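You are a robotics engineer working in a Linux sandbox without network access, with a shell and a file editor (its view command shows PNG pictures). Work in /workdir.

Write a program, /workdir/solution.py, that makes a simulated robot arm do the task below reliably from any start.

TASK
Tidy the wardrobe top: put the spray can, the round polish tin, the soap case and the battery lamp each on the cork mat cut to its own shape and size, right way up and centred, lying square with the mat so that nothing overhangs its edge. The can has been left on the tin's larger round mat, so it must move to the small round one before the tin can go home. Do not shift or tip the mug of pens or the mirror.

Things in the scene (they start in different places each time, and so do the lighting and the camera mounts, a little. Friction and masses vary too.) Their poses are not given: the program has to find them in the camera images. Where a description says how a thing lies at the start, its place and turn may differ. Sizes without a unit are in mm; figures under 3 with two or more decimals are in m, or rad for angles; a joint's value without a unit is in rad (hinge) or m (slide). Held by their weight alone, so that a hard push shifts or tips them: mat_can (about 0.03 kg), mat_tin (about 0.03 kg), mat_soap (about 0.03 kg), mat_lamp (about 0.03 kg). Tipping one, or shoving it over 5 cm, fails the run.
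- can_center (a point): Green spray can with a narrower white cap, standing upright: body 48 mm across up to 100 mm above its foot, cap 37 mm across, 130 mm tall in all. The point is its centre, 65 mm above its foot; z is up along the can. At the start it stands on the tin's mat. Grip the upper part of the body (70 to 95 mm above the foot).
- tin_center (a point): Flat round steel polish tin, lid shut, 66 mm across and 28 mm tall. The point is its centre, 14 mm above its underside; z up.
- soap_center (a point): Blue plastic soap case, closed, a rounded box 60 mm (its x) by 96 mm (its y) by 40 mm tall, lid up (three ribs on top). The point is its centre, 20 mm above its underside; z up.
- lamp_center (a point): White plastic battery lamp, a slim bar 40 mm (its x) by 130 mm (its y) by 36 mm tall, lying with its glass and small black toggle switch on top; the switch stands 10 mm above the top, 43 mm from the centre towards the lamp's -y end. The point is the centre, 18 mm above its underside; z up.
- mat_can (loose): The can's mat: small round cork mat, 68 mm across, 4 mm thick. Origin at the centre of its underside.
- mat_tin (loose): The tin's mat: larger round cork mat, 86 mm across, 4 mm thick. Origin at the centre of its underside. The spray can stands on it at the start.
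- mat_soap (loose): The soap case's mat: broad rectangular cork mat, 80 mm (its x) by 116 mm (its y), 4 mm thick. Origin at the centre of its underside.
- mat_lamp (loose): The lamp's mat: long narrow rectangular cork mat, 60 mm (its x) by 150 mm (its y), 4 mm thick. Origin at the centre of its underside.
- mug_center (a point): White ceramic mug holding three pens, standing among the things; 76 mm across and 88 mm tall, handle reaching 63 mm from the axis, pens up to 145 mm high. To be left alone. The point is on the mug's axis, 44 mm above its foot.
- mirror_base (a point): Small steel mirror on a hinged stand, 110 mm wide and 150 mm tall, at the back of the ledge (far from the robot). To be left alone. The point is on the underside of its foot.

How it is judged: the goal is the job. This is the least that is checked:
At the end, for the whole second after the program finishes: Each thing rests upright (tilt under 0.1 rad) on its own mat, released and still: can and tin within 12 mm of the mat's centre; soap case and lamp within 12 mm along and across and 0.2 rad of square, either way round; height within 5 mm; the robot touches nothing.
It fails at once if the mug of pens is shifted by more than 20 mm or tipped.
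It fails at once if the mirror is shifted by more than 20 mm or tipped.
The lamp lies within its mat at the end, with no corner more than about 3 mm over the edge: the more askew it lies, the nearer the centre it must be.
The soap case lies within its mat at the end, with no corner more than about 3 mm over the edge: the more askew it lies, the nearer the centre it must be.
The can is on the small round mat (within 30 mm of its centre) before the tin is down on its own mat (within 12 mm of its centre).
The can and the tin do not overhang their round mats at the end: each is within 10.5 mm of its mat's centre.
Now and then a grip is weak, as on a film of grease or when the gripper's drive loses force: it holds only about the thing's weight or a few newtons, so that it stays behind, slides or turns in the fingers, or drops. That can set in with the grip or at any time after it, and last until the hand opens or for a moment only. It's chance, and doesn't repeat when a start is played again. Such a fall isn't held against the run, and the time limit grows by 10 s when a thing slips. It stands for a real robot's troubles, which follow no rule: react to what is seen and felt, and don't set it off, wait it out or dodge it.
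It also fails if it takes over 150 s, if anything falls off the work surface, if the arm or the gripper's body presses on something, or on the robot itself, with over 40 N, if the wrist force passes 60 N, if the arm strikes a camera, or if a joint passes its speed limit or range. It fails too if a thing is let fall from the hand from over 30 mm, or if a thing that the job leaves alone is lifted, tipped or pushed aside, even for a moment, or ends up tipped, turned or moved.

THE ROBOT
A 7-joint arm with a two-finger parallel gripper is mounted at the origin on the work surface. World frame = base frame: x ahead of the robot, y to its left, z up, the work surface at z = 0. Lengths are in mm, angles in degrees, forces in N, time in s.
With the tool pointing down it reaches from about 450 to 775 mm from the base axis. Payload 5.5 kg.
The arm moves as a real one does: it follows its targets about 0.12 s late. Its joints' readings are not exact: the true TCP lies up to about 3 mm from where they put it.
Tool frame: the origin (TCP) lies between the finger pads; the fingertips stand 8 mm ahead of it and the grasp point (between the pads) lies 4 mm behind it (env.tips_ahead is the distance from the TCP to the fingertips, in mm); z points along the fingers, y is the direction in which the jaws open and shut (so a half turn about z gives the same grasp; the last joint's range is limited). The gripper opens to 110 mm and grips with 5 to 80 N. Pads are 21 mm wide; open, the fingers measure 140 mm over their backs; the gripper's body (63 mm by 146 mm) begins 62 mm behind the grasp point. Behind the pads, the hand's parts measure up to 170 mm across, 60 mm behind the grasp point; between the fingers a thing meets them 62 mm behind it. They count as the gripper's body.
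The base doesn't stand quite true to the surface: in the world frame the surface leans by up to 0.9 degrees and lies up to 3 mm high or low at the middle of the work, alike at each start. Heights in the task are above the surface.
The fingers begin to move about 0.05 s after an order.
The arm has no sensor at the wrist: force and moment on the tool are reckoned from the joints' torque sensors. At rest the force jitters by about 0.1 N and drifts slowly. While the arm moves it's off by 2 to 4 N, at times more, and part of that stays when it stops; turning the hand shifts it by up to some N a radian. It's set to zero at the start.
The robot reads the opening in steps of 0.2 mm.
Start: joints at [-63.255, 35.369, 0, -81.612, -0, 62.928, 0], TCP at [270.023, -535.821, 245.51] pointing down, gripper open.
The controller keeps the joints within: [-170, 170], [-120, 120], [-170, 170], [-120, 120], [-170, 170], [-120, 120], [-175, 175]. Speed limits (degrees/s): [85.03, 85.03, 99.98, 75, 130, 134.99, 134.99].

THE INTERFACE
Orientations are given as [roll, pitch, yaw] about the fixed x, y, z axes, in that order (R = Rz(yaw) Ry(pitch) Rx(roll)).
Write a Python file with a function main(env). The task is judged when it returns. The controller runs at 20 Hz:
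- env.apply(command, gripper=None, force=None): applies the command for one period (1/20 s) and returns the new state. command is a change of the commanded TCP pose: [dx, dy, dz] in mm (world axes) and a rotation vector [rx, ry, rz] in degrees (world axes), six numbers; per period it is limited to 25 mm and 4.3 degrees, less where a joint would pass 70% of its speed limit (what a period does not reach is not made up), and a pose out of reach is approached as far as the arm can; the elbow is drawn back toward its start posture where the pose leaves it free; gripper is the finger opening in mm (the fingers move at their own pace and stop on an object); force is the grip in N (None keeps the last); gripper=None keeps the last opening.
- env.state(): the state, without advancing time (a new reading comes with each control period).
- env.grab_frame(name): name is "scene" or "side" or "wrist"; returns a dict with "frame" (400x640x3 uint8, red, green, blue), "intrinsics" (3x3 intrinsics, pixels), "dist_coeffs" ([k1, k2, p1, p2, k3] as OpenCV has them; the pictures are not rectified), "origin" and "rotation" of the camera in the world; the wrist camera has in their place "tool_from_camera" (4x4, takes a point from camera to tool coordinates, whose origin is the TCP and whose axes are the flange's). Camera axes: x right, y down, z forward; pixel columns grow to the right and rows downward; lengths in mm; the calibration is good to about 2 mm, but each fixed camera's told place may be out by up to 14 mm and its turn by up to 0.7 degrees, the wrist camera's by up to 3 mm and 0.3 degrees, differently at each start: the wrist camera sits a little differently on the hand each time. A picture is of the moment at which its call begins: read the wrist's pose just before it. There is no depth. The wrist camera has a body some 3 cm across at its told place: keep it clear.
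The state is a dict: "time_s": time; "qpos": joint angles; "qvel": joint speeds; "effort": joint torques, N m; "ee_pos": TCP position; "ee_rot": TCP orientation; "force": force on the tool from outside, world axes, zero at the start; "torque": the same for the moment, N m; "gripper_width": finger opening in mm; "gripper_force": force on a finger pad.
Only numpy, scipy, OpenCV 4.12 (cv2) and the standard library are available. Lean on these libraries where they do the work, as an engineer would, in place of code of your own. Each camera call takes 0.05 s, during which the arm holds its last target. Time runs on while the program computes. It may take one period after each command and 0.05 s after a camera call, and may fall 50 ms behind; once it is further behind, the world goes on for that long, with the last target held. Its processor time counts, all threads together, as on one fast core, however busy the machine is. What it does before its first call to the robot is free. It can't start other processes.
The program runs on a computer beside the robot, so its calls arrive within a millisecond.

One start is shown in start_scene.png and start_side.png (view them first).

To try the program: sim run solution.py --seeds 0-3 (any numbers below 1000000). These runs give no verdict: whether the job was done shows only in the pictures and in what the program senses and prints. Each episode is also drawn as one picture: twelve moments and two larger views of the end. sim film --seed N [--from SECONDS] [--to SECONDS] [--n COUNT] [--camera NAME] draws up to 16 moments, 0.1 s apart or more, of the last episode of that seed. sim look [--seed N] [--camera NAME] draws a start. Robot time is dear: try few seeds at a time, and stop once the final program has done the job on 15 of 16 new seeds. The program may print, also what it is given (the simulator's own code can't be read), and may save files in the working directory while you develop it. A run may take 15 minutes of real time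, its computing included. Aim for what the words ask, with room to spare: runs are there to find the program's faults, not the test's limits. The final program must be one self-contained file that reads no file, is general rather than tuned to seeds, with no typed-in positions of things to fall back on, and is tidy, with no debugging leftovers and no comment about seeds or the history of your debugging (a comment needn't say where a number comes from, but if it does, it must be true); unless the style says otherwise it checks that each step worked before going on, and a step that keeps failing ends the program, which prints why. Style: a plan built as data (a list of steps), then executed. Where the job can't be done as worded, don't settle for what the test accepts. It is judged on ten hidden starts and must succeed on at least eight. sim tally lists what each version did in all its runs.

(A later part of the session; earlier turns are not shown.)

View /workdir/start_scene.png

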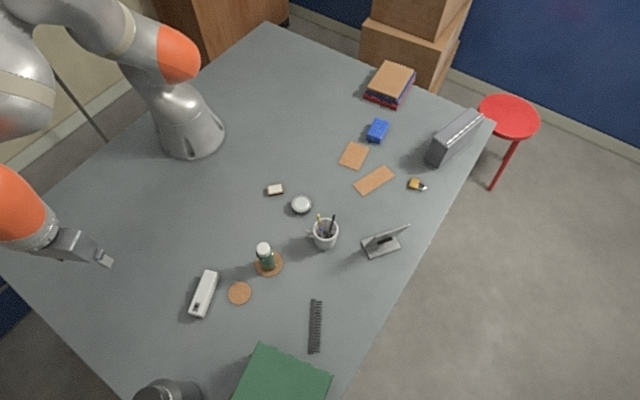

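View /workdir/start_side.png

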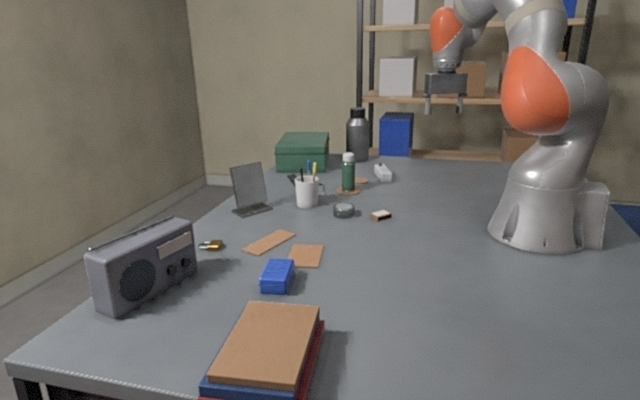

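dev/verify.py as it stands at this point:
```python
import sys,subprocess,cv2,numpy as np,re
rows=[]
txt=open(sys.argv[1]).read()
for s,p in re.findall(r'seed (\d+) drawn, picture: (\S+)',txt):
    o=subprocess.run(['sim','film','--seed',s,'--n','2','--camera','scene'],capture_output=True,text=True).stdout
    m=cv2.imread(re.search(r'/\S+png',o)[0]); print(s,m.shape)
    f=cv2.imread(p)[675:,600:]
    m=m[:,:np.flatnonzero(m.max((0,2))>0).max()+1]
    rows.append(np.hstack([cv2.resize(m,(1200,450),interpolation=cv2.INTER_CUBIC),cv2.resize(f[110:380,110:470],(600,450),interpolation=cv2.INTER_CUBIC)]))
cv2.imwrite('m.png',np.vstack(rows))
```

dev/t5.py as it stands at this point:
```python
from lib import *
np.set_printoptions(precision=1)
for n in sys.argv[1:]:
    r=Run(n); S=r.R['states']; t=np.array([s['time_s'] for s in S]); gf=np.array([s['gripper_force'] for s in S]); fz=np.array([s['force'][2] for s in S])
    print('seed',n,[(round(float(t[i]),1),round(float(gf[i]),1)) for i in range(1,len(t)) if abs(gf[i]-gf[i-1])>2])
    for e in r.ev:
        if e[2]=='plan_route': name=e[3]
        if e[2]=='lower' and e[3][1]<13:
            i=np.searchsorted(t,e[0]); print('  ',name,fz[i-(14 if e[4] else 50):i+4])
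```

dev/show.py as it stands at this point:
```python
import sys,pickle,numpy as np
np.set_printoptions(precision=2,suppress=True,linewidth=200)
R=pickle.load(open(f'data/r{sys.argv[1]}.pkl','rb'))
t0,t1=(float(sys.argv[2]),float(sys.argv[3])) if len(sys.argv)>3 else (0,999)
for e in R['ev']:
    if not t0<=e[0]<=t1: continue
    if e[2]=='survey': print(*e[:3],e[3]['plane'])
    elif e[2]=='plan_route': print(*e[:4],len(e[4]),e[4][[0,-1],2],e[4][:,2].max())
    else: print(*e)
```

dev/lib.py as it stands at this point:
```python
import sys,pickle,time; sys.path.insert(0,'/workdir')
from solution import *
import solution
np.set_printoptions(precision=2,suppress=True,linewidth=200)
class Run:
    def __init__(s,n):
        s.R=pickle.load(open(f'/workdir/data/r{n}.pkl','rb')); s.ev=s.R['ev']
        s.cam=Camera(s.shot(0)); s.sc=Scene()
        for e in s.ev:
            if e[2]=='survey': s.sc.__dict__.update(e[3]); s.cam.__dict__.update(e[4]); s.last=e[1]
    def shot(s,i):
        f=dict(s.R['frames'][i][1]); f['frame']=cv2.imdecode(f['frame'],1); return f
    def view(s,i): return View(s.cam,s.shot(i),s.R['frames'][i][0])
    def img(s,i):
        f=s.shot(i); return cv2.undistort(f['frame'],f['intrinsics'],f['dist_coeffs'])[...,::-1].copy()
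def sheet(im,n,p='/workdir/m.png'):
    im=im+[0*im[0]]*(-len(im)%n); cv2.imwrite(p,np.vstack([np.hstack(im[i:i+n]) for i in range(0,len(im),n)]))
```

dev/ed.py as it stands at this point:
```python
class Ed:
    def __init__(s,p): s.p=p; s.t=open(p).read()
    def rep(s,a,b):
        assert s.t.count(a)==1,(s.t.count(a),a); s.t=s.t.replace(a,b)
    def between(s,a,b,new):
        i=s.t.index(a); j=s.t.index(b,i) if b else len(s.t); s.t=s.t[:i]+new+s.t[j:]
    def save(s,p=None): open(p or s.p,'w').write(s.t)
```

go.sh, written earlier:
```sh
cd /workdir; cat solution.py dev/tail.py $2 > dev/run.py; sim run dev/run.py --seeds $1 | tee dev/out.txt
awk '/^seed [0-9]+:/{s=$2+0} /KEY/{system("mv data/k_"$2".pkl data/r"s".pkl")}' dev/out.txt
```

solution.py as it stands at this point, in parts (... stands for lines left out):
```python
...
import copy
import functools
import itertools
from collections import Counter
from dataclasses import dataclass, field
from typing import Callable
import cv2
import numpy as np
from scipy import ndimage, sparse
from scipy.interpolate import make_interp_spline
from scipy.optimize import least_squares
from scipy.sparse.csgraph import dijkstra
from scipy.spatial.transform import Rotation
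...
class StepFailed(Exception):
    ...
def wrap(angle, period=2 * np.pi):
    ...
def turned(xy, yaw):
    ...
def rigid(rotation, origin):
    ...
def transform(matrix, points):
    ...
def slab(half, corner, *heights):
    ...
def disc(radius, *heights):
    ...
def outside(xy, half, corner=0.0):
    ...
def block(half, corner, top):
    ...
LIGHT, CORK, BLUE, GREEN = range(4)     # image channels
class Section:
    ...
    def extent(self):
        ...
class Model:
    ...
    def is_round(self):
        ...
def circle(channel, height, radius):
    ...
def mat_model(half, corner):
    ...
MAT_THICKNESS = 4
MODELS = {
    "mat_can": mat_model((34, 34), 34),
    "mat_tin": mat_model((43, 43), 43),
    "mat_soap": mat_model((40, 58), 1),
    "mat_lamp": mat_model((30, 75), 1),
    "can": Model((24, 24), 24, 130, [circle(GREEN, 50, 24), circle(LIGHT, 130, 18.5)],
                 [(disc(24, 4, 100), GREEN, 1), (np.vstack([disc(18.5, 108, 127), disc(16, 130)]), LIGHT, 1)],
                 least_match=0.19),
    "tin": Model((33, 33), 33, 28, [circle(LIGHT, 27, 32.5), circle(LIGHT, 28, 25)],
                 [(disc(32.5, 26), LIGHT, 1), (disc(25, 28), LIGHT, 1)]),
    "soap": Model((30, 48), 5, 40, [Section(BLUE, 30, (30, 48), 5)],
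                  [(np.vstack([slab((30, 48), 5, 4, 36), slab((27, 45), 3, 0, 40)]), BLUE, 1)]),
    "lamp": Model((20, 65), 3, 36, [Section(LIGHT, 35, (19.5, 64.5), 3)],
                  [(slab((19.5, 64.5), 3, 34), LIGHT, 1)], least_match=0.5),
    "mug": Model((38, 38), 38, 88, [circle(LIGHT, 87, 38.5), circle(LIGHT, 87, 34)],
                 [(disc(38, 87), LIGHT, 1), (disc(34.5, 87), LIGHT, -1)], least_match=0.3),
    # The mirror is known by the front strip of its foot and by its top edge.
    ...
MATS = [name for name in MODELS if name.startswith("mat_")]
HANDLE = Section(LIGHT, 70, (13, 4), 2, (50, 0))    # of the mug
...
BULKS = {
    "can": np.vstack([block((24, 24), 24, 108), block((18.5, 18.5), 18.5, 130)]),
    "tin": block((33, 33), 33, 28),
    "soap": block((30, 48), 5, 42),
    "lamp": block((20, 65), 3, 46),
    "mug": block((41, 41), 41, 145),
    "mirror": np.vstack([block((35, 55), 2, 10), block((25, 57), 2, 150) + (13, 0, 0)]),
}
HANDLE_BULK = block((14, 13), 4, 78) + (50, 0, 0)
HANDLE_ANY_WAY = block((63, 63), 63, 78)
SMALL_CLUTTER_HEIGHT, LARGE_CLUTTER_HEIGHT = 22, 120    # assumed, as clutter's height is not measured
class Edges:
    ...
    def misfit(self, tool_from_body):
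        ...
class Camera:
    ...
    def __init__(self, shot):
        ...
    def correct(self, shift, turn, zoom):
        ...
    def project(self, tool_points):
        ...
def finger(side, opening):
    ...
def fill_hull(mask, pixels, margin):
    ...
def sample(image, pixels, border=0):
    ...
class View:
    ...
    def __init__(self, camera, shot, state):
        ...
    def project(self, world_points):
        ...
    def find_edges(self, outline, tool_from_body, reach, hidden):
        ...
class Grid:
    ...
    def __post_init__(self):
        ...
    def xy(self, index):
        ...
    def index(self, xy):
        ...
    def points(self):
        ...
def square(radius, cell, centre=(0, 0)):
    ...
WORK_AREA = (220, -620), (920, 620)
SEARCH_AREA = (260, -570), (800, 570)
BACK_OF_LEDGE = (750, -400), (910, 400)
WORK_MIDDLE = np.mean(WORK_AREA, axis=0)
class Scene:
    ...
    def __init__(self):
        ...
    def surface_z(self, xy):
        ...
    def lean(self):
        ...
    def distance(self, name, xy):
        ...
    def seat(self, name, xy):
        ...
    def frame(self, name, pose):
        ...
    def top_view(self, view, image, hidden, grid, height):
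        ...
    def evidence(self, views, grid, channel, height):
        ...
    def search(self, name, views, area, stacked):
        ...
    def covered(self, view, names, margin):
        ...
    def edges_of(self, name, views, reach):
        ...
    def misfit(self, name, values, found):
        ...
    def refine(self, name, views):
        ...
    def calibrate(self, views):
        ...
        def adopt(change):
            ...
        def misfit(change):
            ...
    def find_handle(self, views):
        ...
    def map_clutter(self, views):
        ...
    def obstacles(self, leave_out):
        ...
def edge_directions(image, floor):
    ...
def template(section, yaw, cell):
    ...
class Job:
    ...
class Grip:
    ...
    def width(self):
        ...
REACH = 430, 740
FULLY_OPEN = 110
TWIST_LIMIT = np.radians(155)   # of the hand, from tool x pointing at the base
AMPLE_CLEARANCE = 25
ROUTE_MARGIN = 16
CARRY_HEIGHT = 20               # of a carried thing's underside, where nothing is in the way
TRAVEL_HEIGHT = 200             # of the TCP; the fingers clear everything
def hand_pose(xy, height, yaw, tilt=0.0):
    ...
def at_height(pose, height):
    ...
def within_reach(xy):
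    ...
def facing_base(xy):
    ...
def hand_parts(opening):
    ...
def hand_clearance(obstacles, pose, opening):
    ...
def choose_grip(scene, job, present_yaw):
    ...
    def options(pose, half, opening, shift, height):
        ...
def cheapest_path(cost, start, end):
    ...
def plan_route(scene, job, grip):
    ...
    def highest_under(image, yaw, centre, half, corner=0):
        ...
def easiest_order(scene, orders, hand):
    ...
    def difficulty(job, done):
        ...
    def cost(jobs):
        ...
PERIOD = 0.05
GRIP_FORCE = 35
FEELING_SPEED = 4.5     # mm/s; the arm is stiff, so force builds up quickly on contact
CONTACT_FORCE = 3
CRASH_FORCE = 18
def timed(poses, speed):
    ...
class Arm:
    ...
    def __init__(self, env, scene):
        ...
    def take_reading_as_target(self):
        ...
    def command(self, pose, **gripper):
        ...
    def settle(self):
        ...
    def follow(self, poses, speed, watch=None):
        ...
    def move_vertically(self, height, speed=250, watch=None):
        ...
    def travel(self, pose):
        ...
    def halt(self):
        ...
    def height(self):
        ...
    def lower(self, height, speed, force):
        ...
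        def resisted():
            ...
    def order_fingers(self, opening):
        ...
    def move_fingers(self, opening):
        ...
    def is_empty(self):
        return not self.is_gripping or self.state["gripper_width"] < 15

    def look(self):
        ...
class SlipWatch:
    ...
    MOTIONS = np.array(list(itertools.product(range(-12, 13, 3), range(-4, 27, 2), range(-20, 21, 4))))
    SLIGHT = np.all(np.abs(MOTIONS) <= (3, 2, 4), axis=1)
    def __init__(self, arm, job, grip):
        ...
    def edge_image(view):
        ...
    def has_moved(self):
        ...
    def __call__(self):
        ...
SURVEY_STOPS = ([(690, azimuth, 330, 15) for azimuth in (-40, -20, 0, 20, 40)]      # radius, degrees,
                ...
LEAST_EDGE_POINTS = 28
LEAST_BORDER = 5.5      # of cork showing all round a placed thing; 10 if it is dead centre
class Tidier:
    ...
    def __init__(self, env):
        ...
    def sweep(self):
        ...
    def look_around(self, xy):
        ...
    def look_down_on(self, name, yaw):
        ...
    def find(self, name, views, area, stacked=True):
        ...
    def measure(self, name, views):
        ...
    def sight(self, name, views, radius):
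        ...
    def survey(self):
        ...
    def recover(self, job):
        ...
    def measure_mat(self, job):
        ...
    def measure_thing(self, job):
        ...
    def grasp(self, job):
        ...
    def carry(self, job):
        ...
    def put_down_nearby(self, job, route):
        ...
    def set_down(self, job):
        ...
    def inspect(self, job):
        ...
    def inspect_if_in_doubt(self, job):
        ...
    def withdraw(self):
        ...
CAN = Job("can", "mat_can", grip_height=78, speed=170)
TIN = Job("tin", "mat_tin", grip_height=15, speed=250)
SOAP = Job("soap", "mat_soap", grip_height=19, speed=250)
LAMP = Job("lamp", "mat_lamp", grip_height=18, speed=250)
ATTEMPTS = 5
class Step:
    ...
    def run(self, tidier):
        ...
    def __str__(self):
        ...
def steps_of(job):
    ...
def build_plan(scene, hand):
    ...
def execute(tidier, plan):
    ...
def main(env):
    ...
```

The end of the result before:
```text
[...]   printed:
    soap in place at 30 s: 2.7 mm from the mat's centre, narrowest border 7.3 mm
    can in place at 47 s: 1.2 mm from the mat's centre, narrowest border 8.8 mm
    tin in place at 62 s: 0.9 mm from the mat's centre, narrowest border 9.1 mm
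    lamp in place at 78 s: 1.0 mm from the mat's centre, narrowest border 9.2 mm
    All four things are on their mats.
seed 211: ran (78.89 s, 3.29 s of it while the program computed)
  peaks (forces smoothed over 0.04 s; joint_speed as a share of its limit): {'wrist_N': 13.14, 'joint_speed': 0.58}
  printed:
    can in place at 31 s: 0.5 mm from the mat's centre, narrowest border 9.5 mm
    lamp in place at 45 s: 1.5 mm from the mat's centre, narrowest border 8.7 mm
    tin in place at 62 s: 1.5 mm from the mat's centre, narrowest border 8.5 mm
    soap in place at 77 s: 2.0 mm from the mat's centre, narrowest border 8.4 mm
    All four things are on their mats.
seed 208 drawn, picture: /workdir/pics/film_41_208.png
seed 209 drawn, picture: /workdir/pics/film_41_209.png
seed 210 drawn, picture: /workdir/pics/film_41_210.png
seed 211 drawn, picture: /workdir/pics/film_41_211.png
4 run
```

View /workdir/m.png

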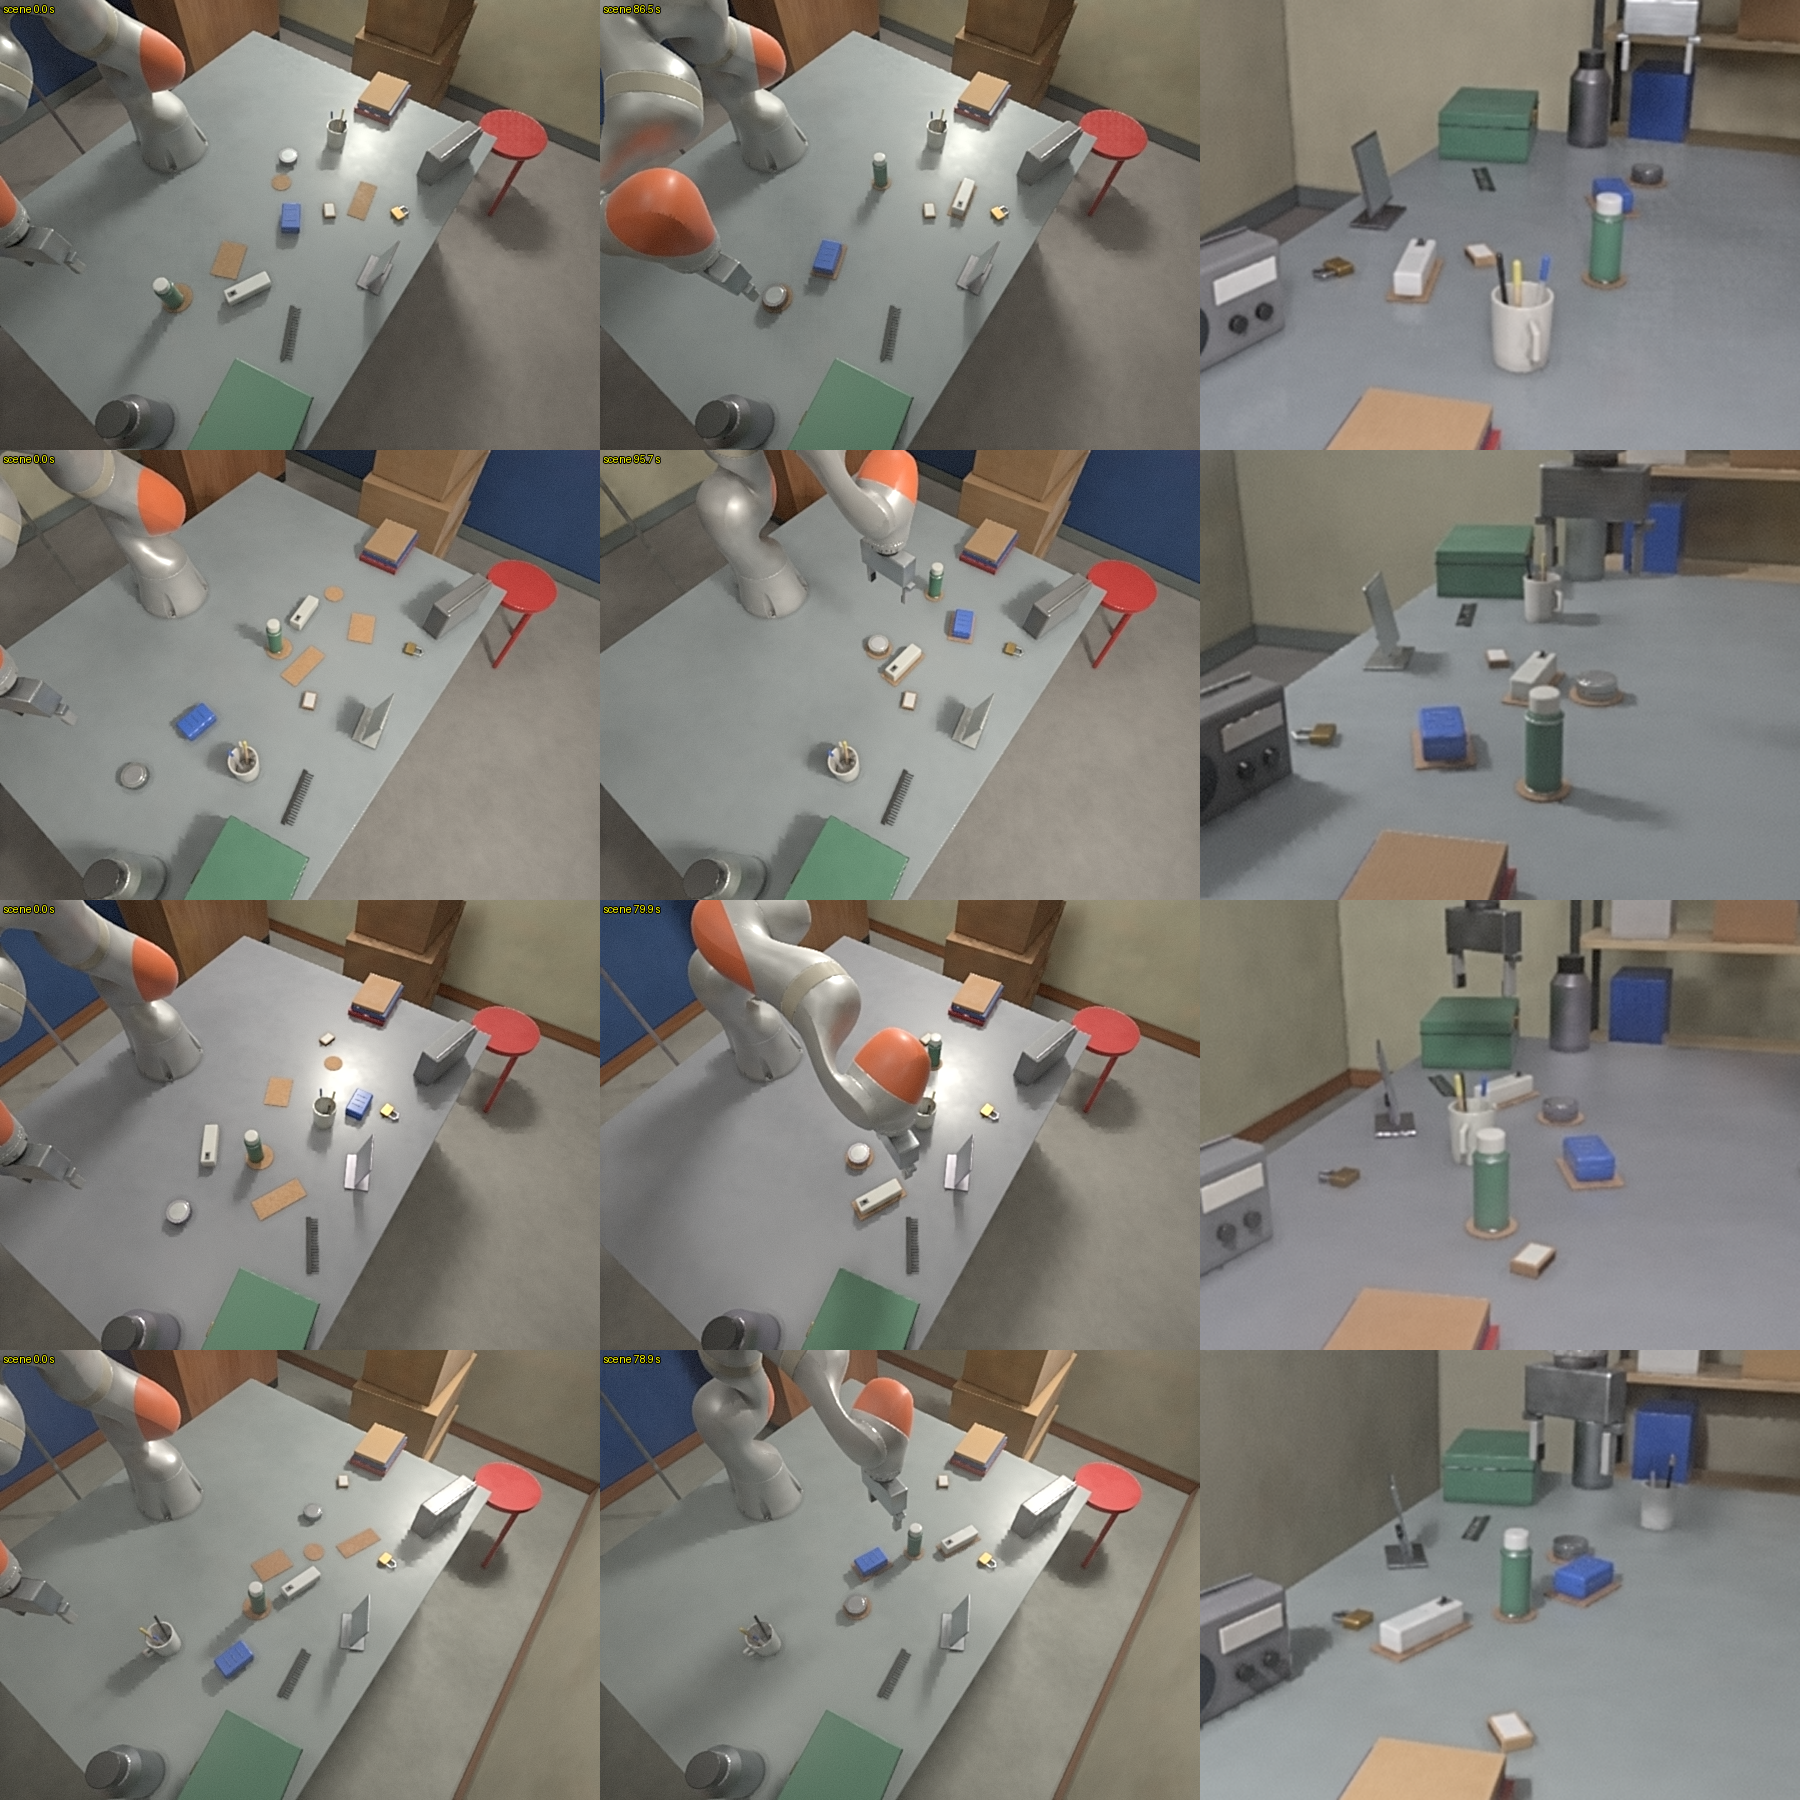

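```bash
cd /workdir; sim run solution.py --seeds 212-215 | tee dev/f5.txt; python3 dev/verify.py dev/f5.txt >/dev/null; md5sum solution.py; sim tally
```

View /workdir/m.png

```text
seed 212: ran (82.83 s, 3.73 s of it while the program computed)
  peaks (forces smoothed over 0.04 s; joint_speed as a share of its limit): {'wrist_N': 13.97, 'joint_speed': 0.57}
  printed:
    soap in place at 29 s: 1.8 mm from the mat's centre, narrowest border 8.1 mm
    can in place at 47 s: 0.7 mm from the mat's centre, narrowest border 9.3 mm
    lamp in place at 65 s: 1.3 mm from the mat's centre, narrowest border 8.7 mm
    tin in place at 81 s: 0.1 mm from the mat's centre, narrowest border 9.9 mm
    All four things are on their mats.
seed 213: ran (78.26 s, 3.36 s of it while the program computed)
  peaks (forces smoothed over 0.04 s; joint_speed as a share of its limit): {'wrist_N': 17.33, 'joint_speed': 0.57}
  printed:
    soap in place at 30 s: 0.7 mm from the mat's centre, narrowest border 9.5 mm
    can in place at 49 s: 0.5 mm from the mat's centre, narrowest border 9.5 mm
    lamp in place at 63 s: 0.8 mm from the mat's centre, narrowest border 9.2 mm
    tin in place at 77 s: 0.8 mm from the mat's centre, narrowest border 9.2 mm
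    All four things are on their mats.
seed 214: ran (78.43 s, 3.48 s of it while the program computed)
  peaks (forces smoothed over 0.04 s; joint_speed as a share of its limit): {'wrist_N': 12.08, 'joint_speed': 0.55}
  printed:
    can in place at 32 s: 1.2 mm from the mat's centre, narrowest border 8.8 mm
    soap in place at 47 s: 0.6 mm from the mat's centre, narrowest border 9.2 mm
    tin in place at 63 s: 0.4 mm from the mat's centre, narrowest border 9.6 mm
    lamp in place at 77 s: 1.2 mm from the mat's centre, narrowest border 8.8 mm
    All four things are on their mats.
seed 215: ran (92.29 s, 3.34 s of it while the program computed)
  peaks (forces smoothed over 0.04 s; joint_speed as a share of its limit): {'wrist_N': 15.16, 'joint_speed': 0.59}
  printed:
    carry can failed at 22 s: the grip lost its force
    can in place at 46 s: 0.5 mm from the mat's centre, narrowest border 9.5 mm
    soap in place at 60 s: 1.1 mm from the mat's centre, narrowest border 9.0 mm
    tin in place at 75 s: 0.3 mm from the mat's centre, narrowest border 9.7 mm
    lamp in place at 91 s: 0.6 mm from the mat's centre, narrowest border 9.3 mm
    All four things are on their mats.
seed 212 drawn, picture: /workdir/pics/film_45_212.png
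seed 213 drawn, picture: /workdir/pics/film_45_213.png
seed 214 drawn, picture: /workdir/pics/film_45_214.png
seed 215 drawn, picture: /workdir/pics/film_45_215.png
4 run
45b6809d95eff6f45300d07ec7e6bc8f  solution.py
versions 1-2: 7 runs
version 3, dev/run.py: 1 runs, on seeds 1; peak wrist force 44 N, highest fall 0 mm, largest shift of a thing to be left alone 0 mm
version 4, dev/run.py: 1 runs, on seeds 2; peak wrist force 40 N, highest fall 0 mm, largest shift of a thing to be left alone 0 mm
version 5, dev/run.py: 4 runs, on seeds 3-6; peak wrist force 19 N, highest fall 0 mm, largest shift of a thing to be left alone 0 mm
version 6, dev/run.py: 1 runs, on seeds 7; peak wrist force 37 N, highest fall 58 mm, largest shift of a thing to be left alone 0 mm
version 7, dev/run.py: 1 runs, on seeds 8; peak wrist force 9 N, highest fall 9 mm, largest shift of a thing to be left alone 0 mm
version 8, dev/run.py: 1 runs, on seeds 8; peak wrist force 12 N, highest fall 102 mm, largest shift of a thing to be left alone 0 mm
version 9, dev/run.py: 4 runs, on seeds 9-12; peak wrist force 18 N, highest fall 0 mm, largest shift of a thing to be left alone 0 mm
version 10, dev/run.py: 1 runs, on seeds 13; peak wrist force 10 N, highest fall 31 mm, largest shift of a thing to be left alone 0 mm
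version 11, dev/run.py: 3 runs, on seeds 14-16; peak wrist force 18 N, highest fall 0 mm, largest shift of a thing to be left alone 0 mm
version 12, dev/forced.py: 1 runs, on seeds 17; peak wrist force 24 N, highest fall 0 mm, largest shift of a thing to be left alone 0 mm
version 13, solution.py: 4 runs, on seeds 100-103; peak wrist force 15 N, highest fall 0 mm, largest shift of a thing to be left alone 0 mm
version 14, solution.py as it stands: 16 runs, on seeds 200-215; peak wrist force 21 N, highest fall 0 mm, largest shift of a thing to be left alone 0 mm
```

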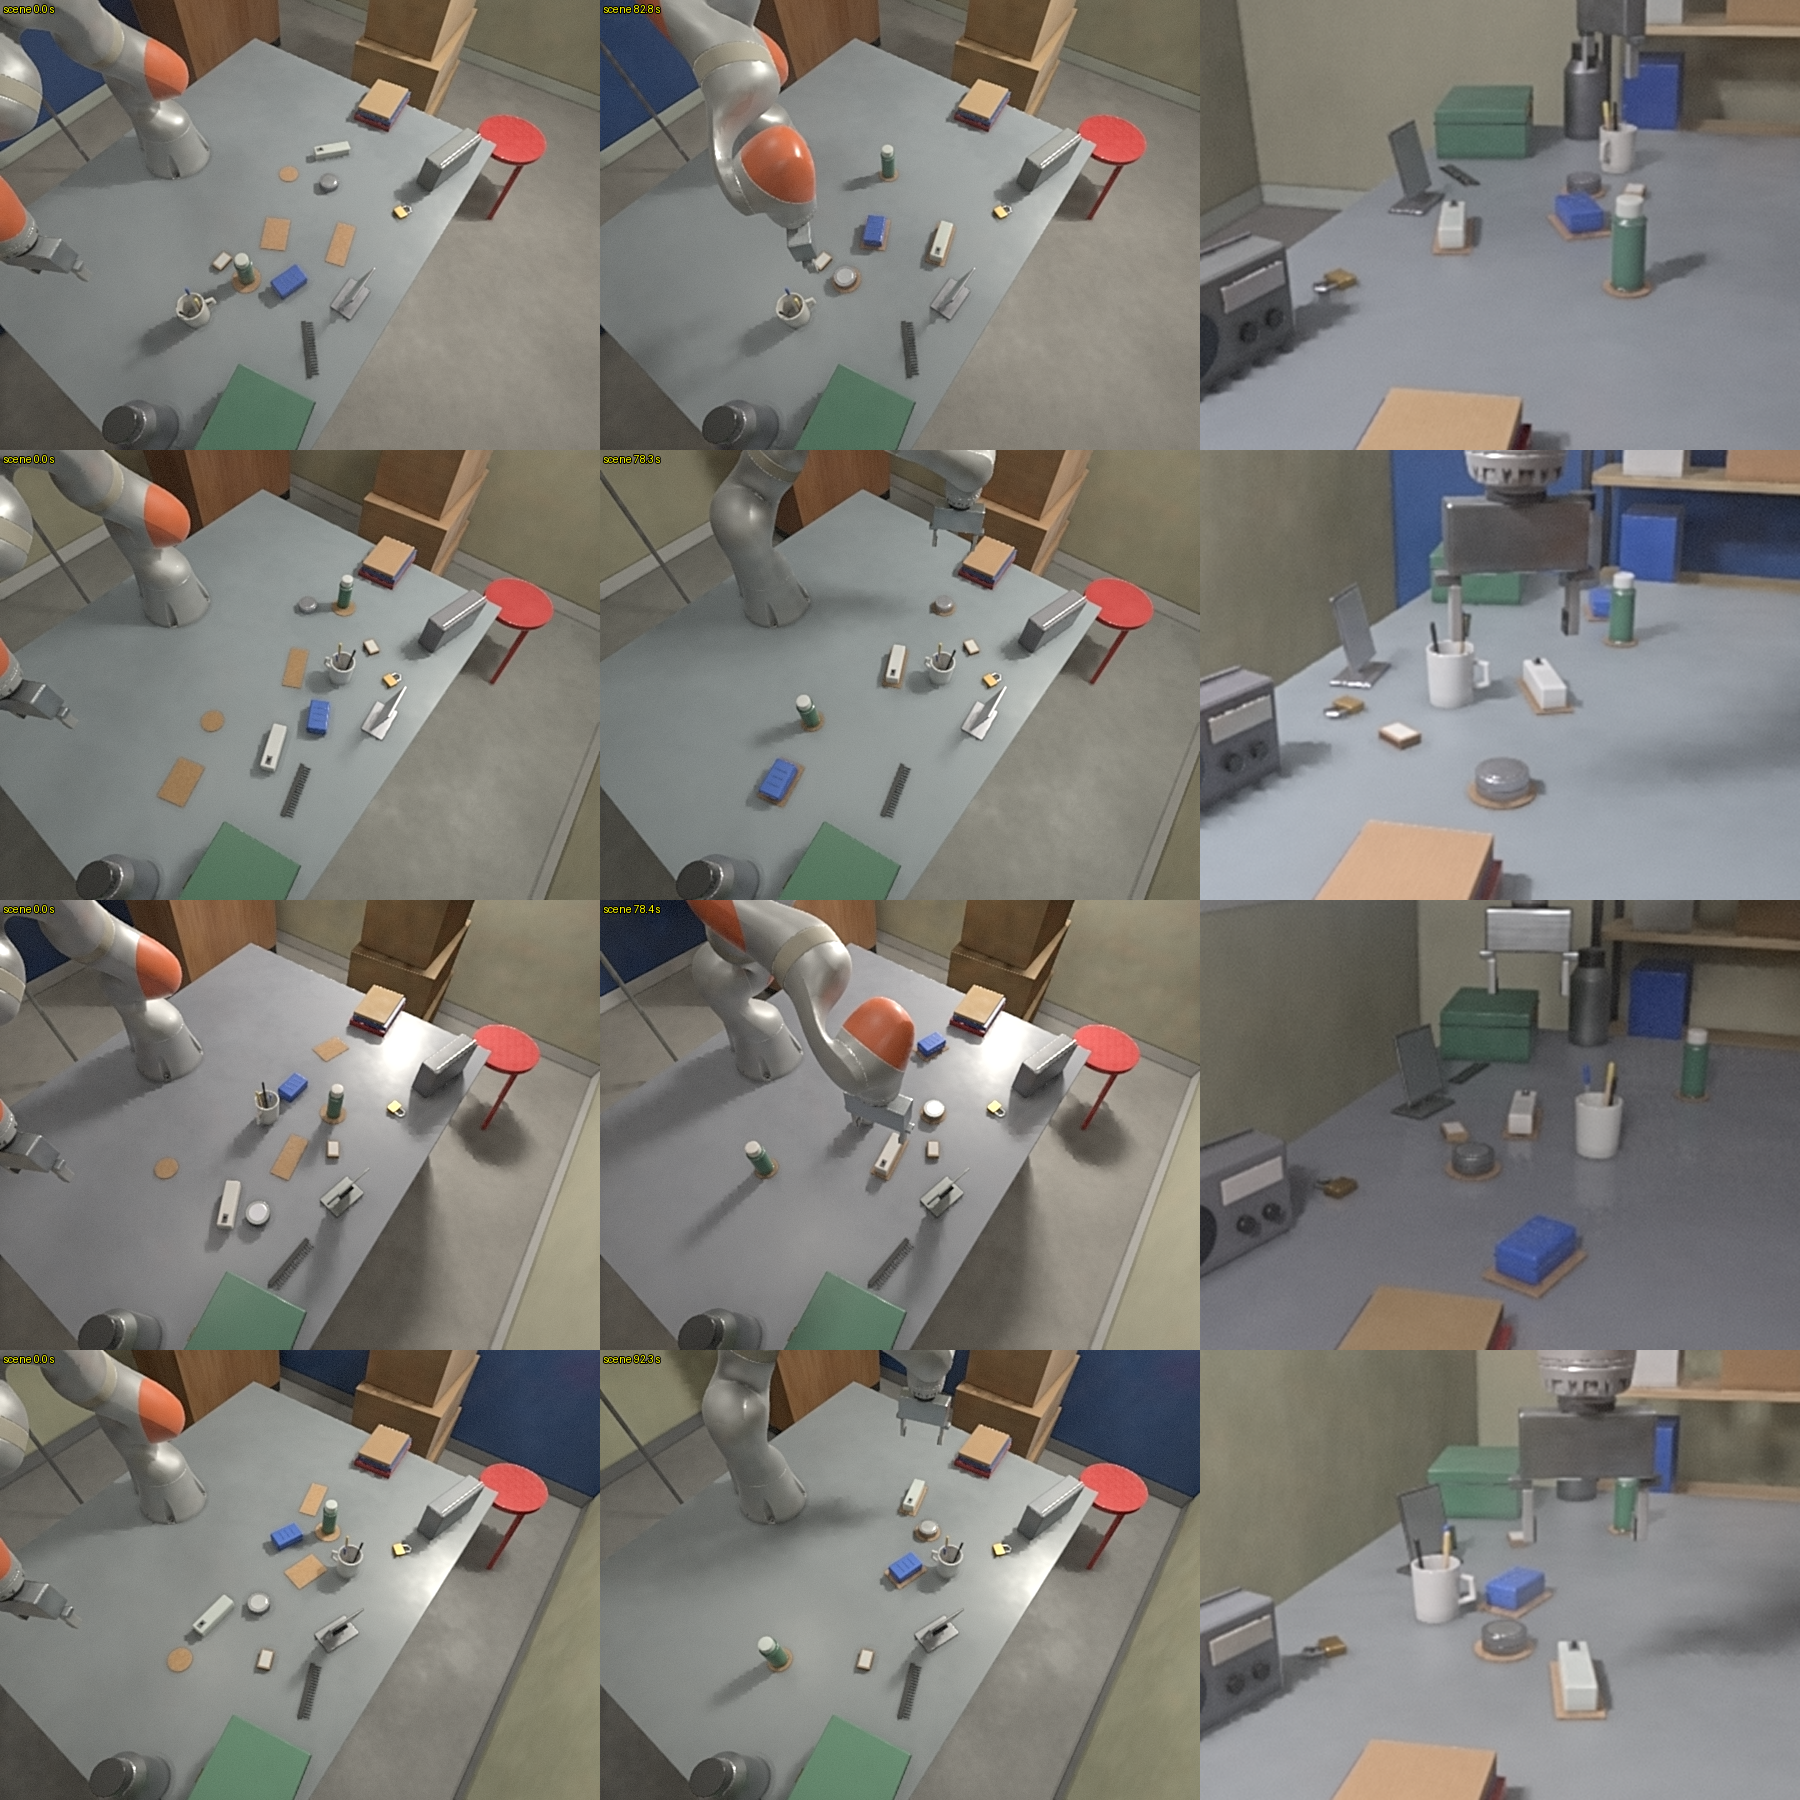

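```bash
cd /workdir; python3 dev/t5.py 8 | head -1; python3 dev/show.py 8 | grep -E "move_fingers|lower.*12, 4" ; cat > dev/t12.py <<'E'
from lib import *
r=Run(8)
for s in r.R['states']:
    if (s['gripper_force']>0.05 and s['ee_pos'][2]>108) or 75.2<s['time_s']<77.6 or 102.6<s['time_s']<104.6: print(round(s['time_s'],2),s['ee_pos'],s['force'],round(s['gripper_width'],1),round(s['gripper_force'],1))
E
python3 dev/t12.py
```

```text
seed 8 [(19.6, 6.1), (19.7, 34.9), (21.9, 0.0), (22.1, 34.9), (22.2, 11.9), (22.7, 34.9), (22.8, 0.0), (31.3, 5.8), (31.4, 34.9), (33.6, 11.9), (35.2, 34.9), (35.3, 0.0), (44.7, 4.0), (44.7, 35.0), (50.0, 1.9), (50.3, 35.0), (50.5, 12.0), (51.0, 35.0), (51.0, 0.0), (59.4, 3.6), (59.4, 35.0), (62.7, 12.0), (64.3, 35.0), (64.3, 0.0), (72.9, 2.1), (72.9, 35.0), (75.5, 0.0), (75.8, 35.0), (76.0, 12.0), (76.4, 35.0), (76.5, 0.0), (84.8, 35.0), (87.2, 12.0), (88.9, 35.0), (88.9, 0.0), (97.9, 2.8), (98.0, 35.0), (102.8, 0.0), (103.1, 35.1), (104.5, 0.0), (112.3, 33.3), (115.7, 11.3), (117.6, 33.3), (117.7, 0.0)]
19.77 12 move_fingers 0 60.016
22.87 27 move_fingers 74.01599999999999 73.32600000000001
24.27 27 move_fingers 110 108.658
31.47 32 move_fingers 0 60.016
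35.37 43 move_fingers 74.01599999999999 73.32600000000001
36.87 43 move_fingers 110 108.658
44.87 47 move_fingers 0 47.432
51.12 83 move_fingers 61.432 60.5
52.37 83 move_fingers 110 108.89999999999999
59.57 88 move_fingers 0 47.190000000000005
64.42 105 move_fingers 61.432 60.742
65.72 105 move_fingers 110 108.89999999999999
73.07 109 move_fingers 0 65.58200000000001
76.57 127 move_fingers 79.58200000000001 78.64999999999999
78.02 127 move_fingers 110 109.142
84.92 132 move_fingers 0 65.58200000000001
89.02 143 move_fingers 79.824 78.89200000000001
90.52 143 move_fingers 110 109.142
98.07 147 move_fingers 0 39.93
104.82 180 move_fingers 110 109.142
112.49 185 move_fingers 0 41.866
117.79 203 move_fingers 55.866 54.934
119.34 203 move_fingers 110 108.658
75.22 [523.39 -89.79  36.09] [-0.15  9.09  0.05] 65.6 35.0
75.32 [ 519.66 -106.37   36.04] [-0.54  6.74 -1.59] 65.6 35.0
75.37 [ 517.43 -113.17   36.01] [-1.52  9.97 -0.53] 65.6 35.0
75.47 [ 511.47 -129.08   36.01] [-1.64  8.06 -0.19] 65.6 35.0
75.52 [ 508.7  -135.6    36.03] [-1.28  9.35  0.03] 66.3 0.0
75.62 [ 502.66 -149.34   36.04] [-1.11  7.12  0.68] 66.5 0.0
75.67 [ 500.76 -153.99   36.05] [-1.07  8.25  0.14] 66.5 0.1
75.82 [ 497.29 -163.45   36.02] [-1.54  6.93 -0.4 ] 65.1 35.0
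75.87 [ 497.09 -164.     36.02] [-1.4   7.47 -0.09] 65.1 35.0
75.92 [ 497.03 -164.2    36.02] [-1.15  7.9  -0.44] 65.1 35.0
75.97 [ 497.01 -164.22   36.02] [-1.37  8.13 -0.28] 65.1 35.0
76.02 [ 497.   -164.24   36.02] [-1.38  8.06 -0.23] 65.6 12.0
76.07 [ 497.   -164.24   36.02] [-1.22  8.24 -0.14] 65.6 12.0
76.12 [ 497.01 -164.24   36.  ] [-1.5   8.56  1.36] 65.6 12.0
76.17 [ 497.03 -164.21   35.96] [-2.25  8.94  4.85] 65.6 12.0
76.22 [ 497.03 -164.21   35.93] [-2.81  9.55  7.93] 65.6 12.0
76.27 [ 497.01 -164.22   36.07] [-1.69  8.1  -0.93] 65.6 12.0
76.32 [ 497.   -164.26   36.27] [-1.98  7.86 -0.76] 65.6 12.0
76.37 [ 496.99 -164.26   36.39] [-1.67  7.57 -0.8 ] 65.6 12.0
76.42 [ 497.   -164.27   36.45] [-1.57  7.68 -1.15] 65.1 35.0
76.47 [ 497.   -164.27   36.47] [-1.81  7.9  -0.11] 72.8 0.0
76.52 [ 497.02 -164.27   36.5 ] [-1.7   7.83  0.03] 77.2 0.0
76.57 [ 497.02 -164.27   36.5 ] [-1.66  7.7  -0.13] 78.6 0.0
76.62 [ 497.   -164.26   36.57] [-1.69  7.84 -1.18] 79.4 0.0
76.67 [ 496.93 -164.25   37.44] [-1.68  8.42 -1.89] 79.4 0.0
76.72 [ 496.85 -164.22   39.93] [-1.02  7.64 -2.65] 79.6 0.0
76.77 [ 496.82 -164.21   44.5 ] [-1.72  6.97 -3.16] 79.6 0.0
76.82 [ 496.83 -164.21   51.31] [-2.36  7.02 -3.18] 79.6 0.0
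76.87 [ 496.87 -164.24   60.36] [-2.33  6.39 -3.26] 79.6 0.0
76.92 [ 496.99 -164.28   70.96] [-1.77  6.55 -2.15] 79.6 0.0
76.97 [ 497.09 -164.32   82.26] [-2.41  7.53 -1.75] 79.6 0.0
77.02 [ 497.15 -164.35   93.84] [-1.15  7.37 -1.32] 79.6 0.0
77.07 [ 497.2  -164.35  105.54] [-1.48  7.52 -1.79] 79.6 0.0
77.12 [ 497.21 -164.34  117.25] [-2.19  7.13 -0.69] 79.6 0.0
77.17 [ 497.23 -164.35  128.99] [-1.29  6.3   1.19] 79.6 0.0
77.22 [ 497.23 -164.35  140.74] [-1.38  8.05 -0.76] 79.6 0.0
77.27 [ 497.23 -164.35  152.49] [-1.4   7.43 -1.21] 79.6 0.0
77.32 [ 497.24 -164.36  164.16] [-1.63  6.34 -0.16] 79.6 0.0
77.37 [ 497.29 -164.38  175.06] [-1.58  6.75  0.32] 79.6 0.0
77.42 [ 497.32 -164.38  184.32] [-1.51  6.74  1.28] 79.6 0.0
77.47 [ 497.31 -164.37  191.51] [-3.06  6.92  1.41] 79.6 0.0
77.52 [ 497.3  -164.36  196.46] [-2.33  7.17  1.4 ] 79.6 0.0
77.57 [ 497.27 -164.33  199.15] [-2.16  6.37  1.2 ] 79.6 0.0
102.62 [ 388.09 -301.11   52.61] [-1.64  6.2  -2.11] 39.9 35.0
102.72 [ 388.08 -318.52   52.55] [-1.59  4.42 -2.11] 39.9 35.0
102.77 [ 388.11 -326.     52.48] [-1.56  6.11  0.83] 40.7 0.0
102.87 [ 388.09 -343.42   52.44] [-2.29  4.77  0.23] 40.9 0.0
102.92 [ 388.13 -350.9    52.36] [-1.89  4.76  0.92] 40.9 0.0
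103.07 [ 387.93 -371.36   52.28] [-2.59  2.13 -0.94] 6.0 35.1
103.12 [ 387.87 -372.67   52.22] [-1.52  2.62 -1.86] 5.8 35.0
103.17 [ 387.92 -373.11   52.21] [-1.82  3.33 -1.44] 5.8 35.0
103.22 [ 387.96 -373.28   52.22] [-2.03  3.78 -1.59] 5.8 35.0
103.27 [ 387.95 -373.36   52.23] [-1.91  3.44 -1.47] 5.8 35.0
103.32 [ 387.94 -373.4    52.3 ] [-2.02  3.58 -2.47] 5.8 35.0
103.37 [ 387.88 -373.35   53.21] [-1.77  3.03 -2.58] 5.8 35.0
103.42 [ 387.83 -373.3    55.84] [-1.02  2.61 -4.48] 5.8 35.0
103.47 [ 387.8  -373.28   60.66] [-1.29  2.67 -5.25] 5.8 35.0
103.52 [ 387.83 -373.28   67.86] [-2.69  2.38 -4.61] 5.8 35.0
103.57 [ 387.81 -373.37   77.42] [-1.84  4.32 -2.21] 5.8 35.0
103.62 [ 387.92 -373.45   88.61] [-1.72  3.68 -3.28] 5.8 35.0
103.67 [ 388.01 -373.53  100.56] [-1.62  4.17 -2.04] 5.8 35.0
103.72 [ 388.07 -373.59  112.8 ] [-1.49  3.93 -3.32] 5.8 35.0
103.77 [ 388.09 -373.62  125.15] [-1.31  3.86 -2.47] 5.8 35.0
103.82 [ 388.1  -373.63  137.54] [-1.27  4.06 -1.64] 5.8 35.0
103.87 [ 388.1  -373.65  149.94] [-0.8   2.9  -2.58] 5.8 35.0
103.92 [ 388.11 -373.66  162.28] [-1.15  2.33 -0.59] 5.8 35.0
103.97 [ 388.16 -373.68  173.79] [-2.45  2.84  0.78] 5.8 35.0
104.02 [ 388.19 -373.71  183.58] [-1.28  2.56 -0.36] 5.8 35.0
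104.07 [ 388.19 -373.69  191.17] [-1.32  2.92  0.52] 5.8 35.0
104.12 [ 388.17 -373.67  196.4 ] [-2.08  3.78  0.68] 5.8 35.0
104.17 [ 388.15 -373.64  199.25] [-1.71  4.76  0.77] 5.8 35.0
104.22 [ 388.08 -373.57  200.46] [-1.89  4.24 -0.12] 5.8 35.0
104.27 [ 388.03 -373.51  200.93] [-1.32  3.92 -0.87] 5.8 35.0
104.32 [ 388.   -373.48  201.12] [-1.27  4.14 -1.22] 5.8 35.0
104.37 [ 387.97 -373.45  201.17] [-1.33  4.27 -1.35] 5.8 35.0
104.42 [ 387.96 -373.45  201.2 ] [-1.33  4.33 -1.36] 5.8 35.0
104.47 [ 387.97 -373.45  201.24] [-1.33  4.17  0.19] 14.8 0.0
104.52 [ 387.98 -373.45  201.26] [-1.47  4.22  0.17] 31.7 0.0
104.57 [ 387.98 -373.46  201.26] [-1.62  4.16  0.08] 51.3 0.0
```

```bash
cd /workdir; cat > dev/t12.py <<'E'
from lib import *
r=Run(8); sheet([r.img(i) for i in (180,182,185,186,204,205)],3)
E
python3 dev/t12.py; python3 dev/show.py 8 104 121 | grep -v slip
```

View /workdir/m.png

```text
104.82 180 move_fingers 110 109.142
107.39 183 search lamp [ 371.   -336.46   -0.39] 0.86
107.39 183 refine lamp [ 370.3  -335.93   -0.43] 122
108.34 184 search mat_lamp [ 389.23 -464.36   -0.13] 0.88
108.34 184 refine mat_lamp [ 388.   -465.31   -0.08] 45
109.39 185 search lamp [ 371.3  -336.93   -0.39] 0.85
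109.39 185 refine lamp [ 371.26 -337.97   -0.43] 41
109.44 185 measure_thing lamp [ 1.14  1.5  66.   25.    0.   18.  ]
111.19 185 lower (np.float64(54.0), 220, 18) False 54.0
112.19 185 lower (np.float64(18.0), 70, 9.0) False 18.0
112.49 185 move_fingers 0 41.866
112.54 186 plan_route lamp 25 [38. 38.] 38.0
117.59 203 lower (np.float64(17.0), 5, 4) True 21.6
117.79 203 move_fingers 55.866 54.934
119.34 203 move_fingers 110 108.658
120.14 205 search lamp [ 389.   -464.31   -0.13] 0.7
120.14 205 refine lamp [ 389.21 -465.3    -0.08] 89
120.23 205 search mat_lamp [ 389.   -464.31   -0.13] 0.62
120.23 205 refine mat_lamp [ 388.39 -465.33   -0.08] 86
```

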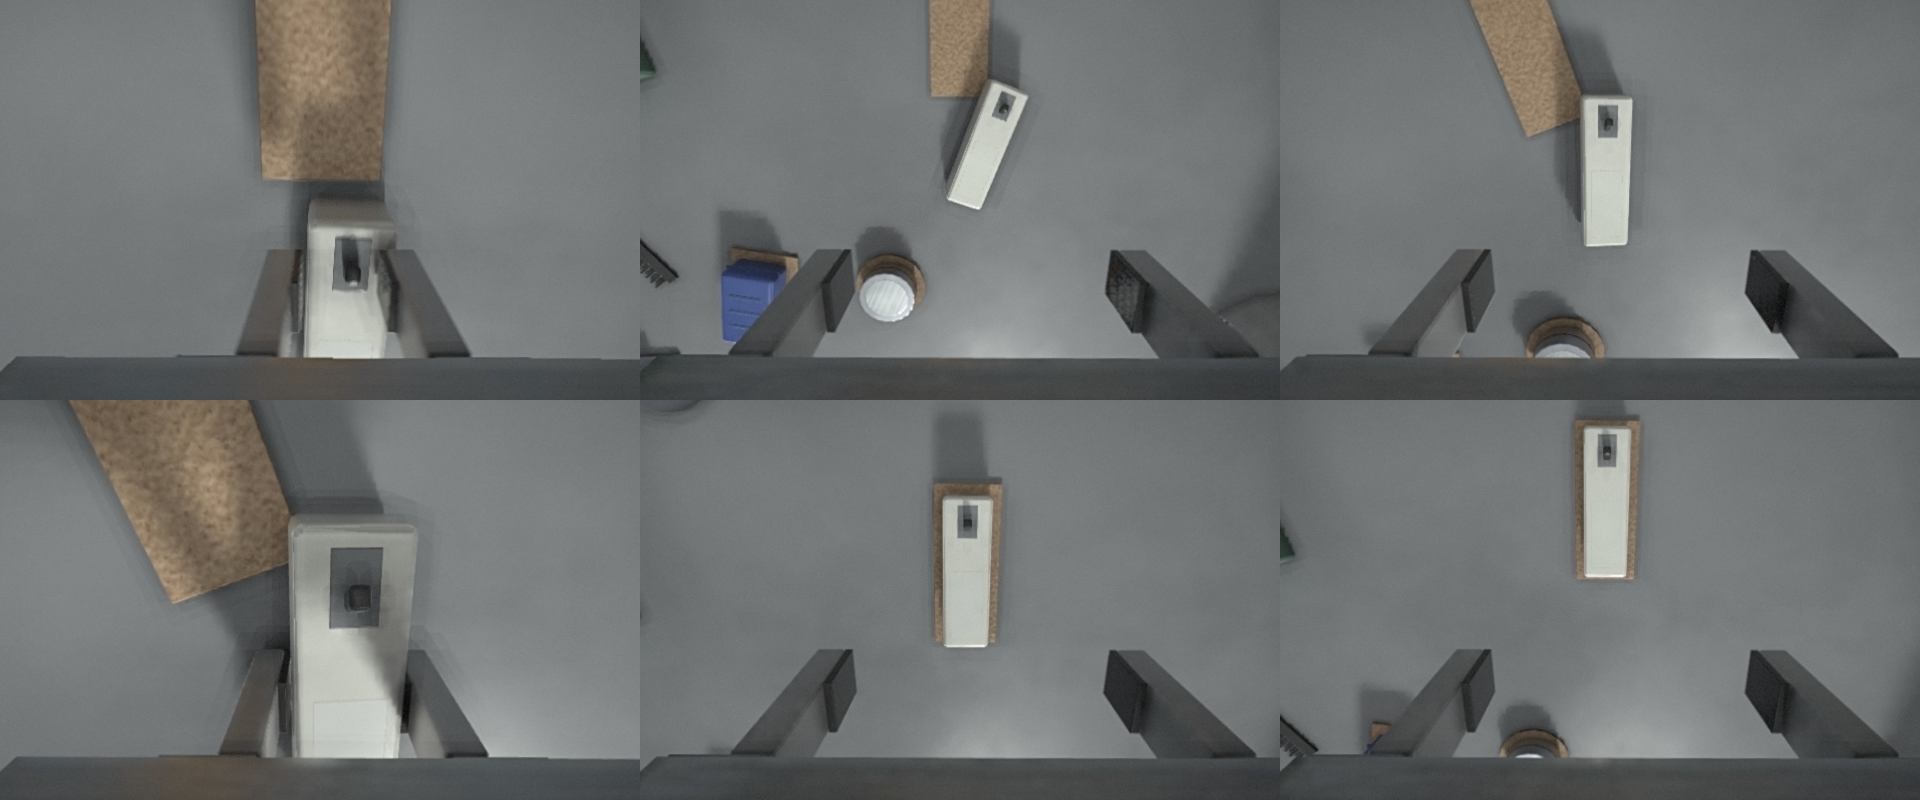

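```bash
cd /workdir; python3 - <<'E'
import sys; sys.path.insert(0,'dev')
from ed import Ed
e=Ed('solution.py')
e.rep('''        return not self.is_gripping or self.state["gripper_width"] < 15''','''        """Fingers that are not quite shut may still hold something, such as the lamp by its switch."""
        return not self.is_gripping or self.state["gripper_width"] < 2''')
e.save()
E
(cat dev/i2.py; echo "INJ['done']|={'can','tin','soap'}") > dev/i3.py; bash dev/go.sh 8 dev/i3.py; python3 dev/show.py 8 | grep -E "move_fingers|lower" | tail -14; sim tally | tail -1
```

```text
seed 8: ran (92.9 s, 3.7 s of it while the program computed)
  peaks (forces smoothed over 0.04 s; joint_speed as a share of its limit): {'wrist_N': 17.52, 'joint_speed': 0.55}
  printed:
    soap in place at 28 s: 2.1 mm from the mat's centre, narrowest border 7.9 mm
    can in place at 46 s: 1.3 mm from the mat's centre, narrowest border 8.7 mm
    tin in place at 62 s: 0.7 mm from the mat's centre, narrowest border 9.3 mm
    inject lamp 73.0
    carry lamp failed at 74 s: it slid or turned in the fingers
    lamp in place at 91 s: 0.8 mm from the mat's centre, narrowest border 9.3 mm
    All four things are on their mats.
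    KEY 53903
seed 8 drawn, picture: /workdir/pics/film_46_8.png
1 run
60.82 102 move_fingers 110 109.142
67.33 106 lower (np.float64(54.0), 220, 18) False 54.0
68.12 106 lower (np.float64(31.0), 70, 9.0) False 31.0
68.42 106 move_fingers 0 39.93
73.47 138 lower (np.float64(51.000000000000014), 40, 6.0) False 51.0
73.83 138 lower (31, 6.75, 3) True 51.3
74.03 138 move_fingers 19.808 19.118
75.53 138 move_fingers 110 108.89999999999999
81.95 143 lower (np.float64(54.0), 220, 18) False 54.0
82.95 143 lower (np.float64(18.0), 70, 9.0) False 18.0
83.25 143 move_fingers 0 39.93
88.6 160 lower (np.float64(18.0), 4.5, 3) True 22.0
88.8 160 move_fingers 53.93 53.24
90.4 160 move_fingers 110 109.384
The program as it stands hasn't run.
```

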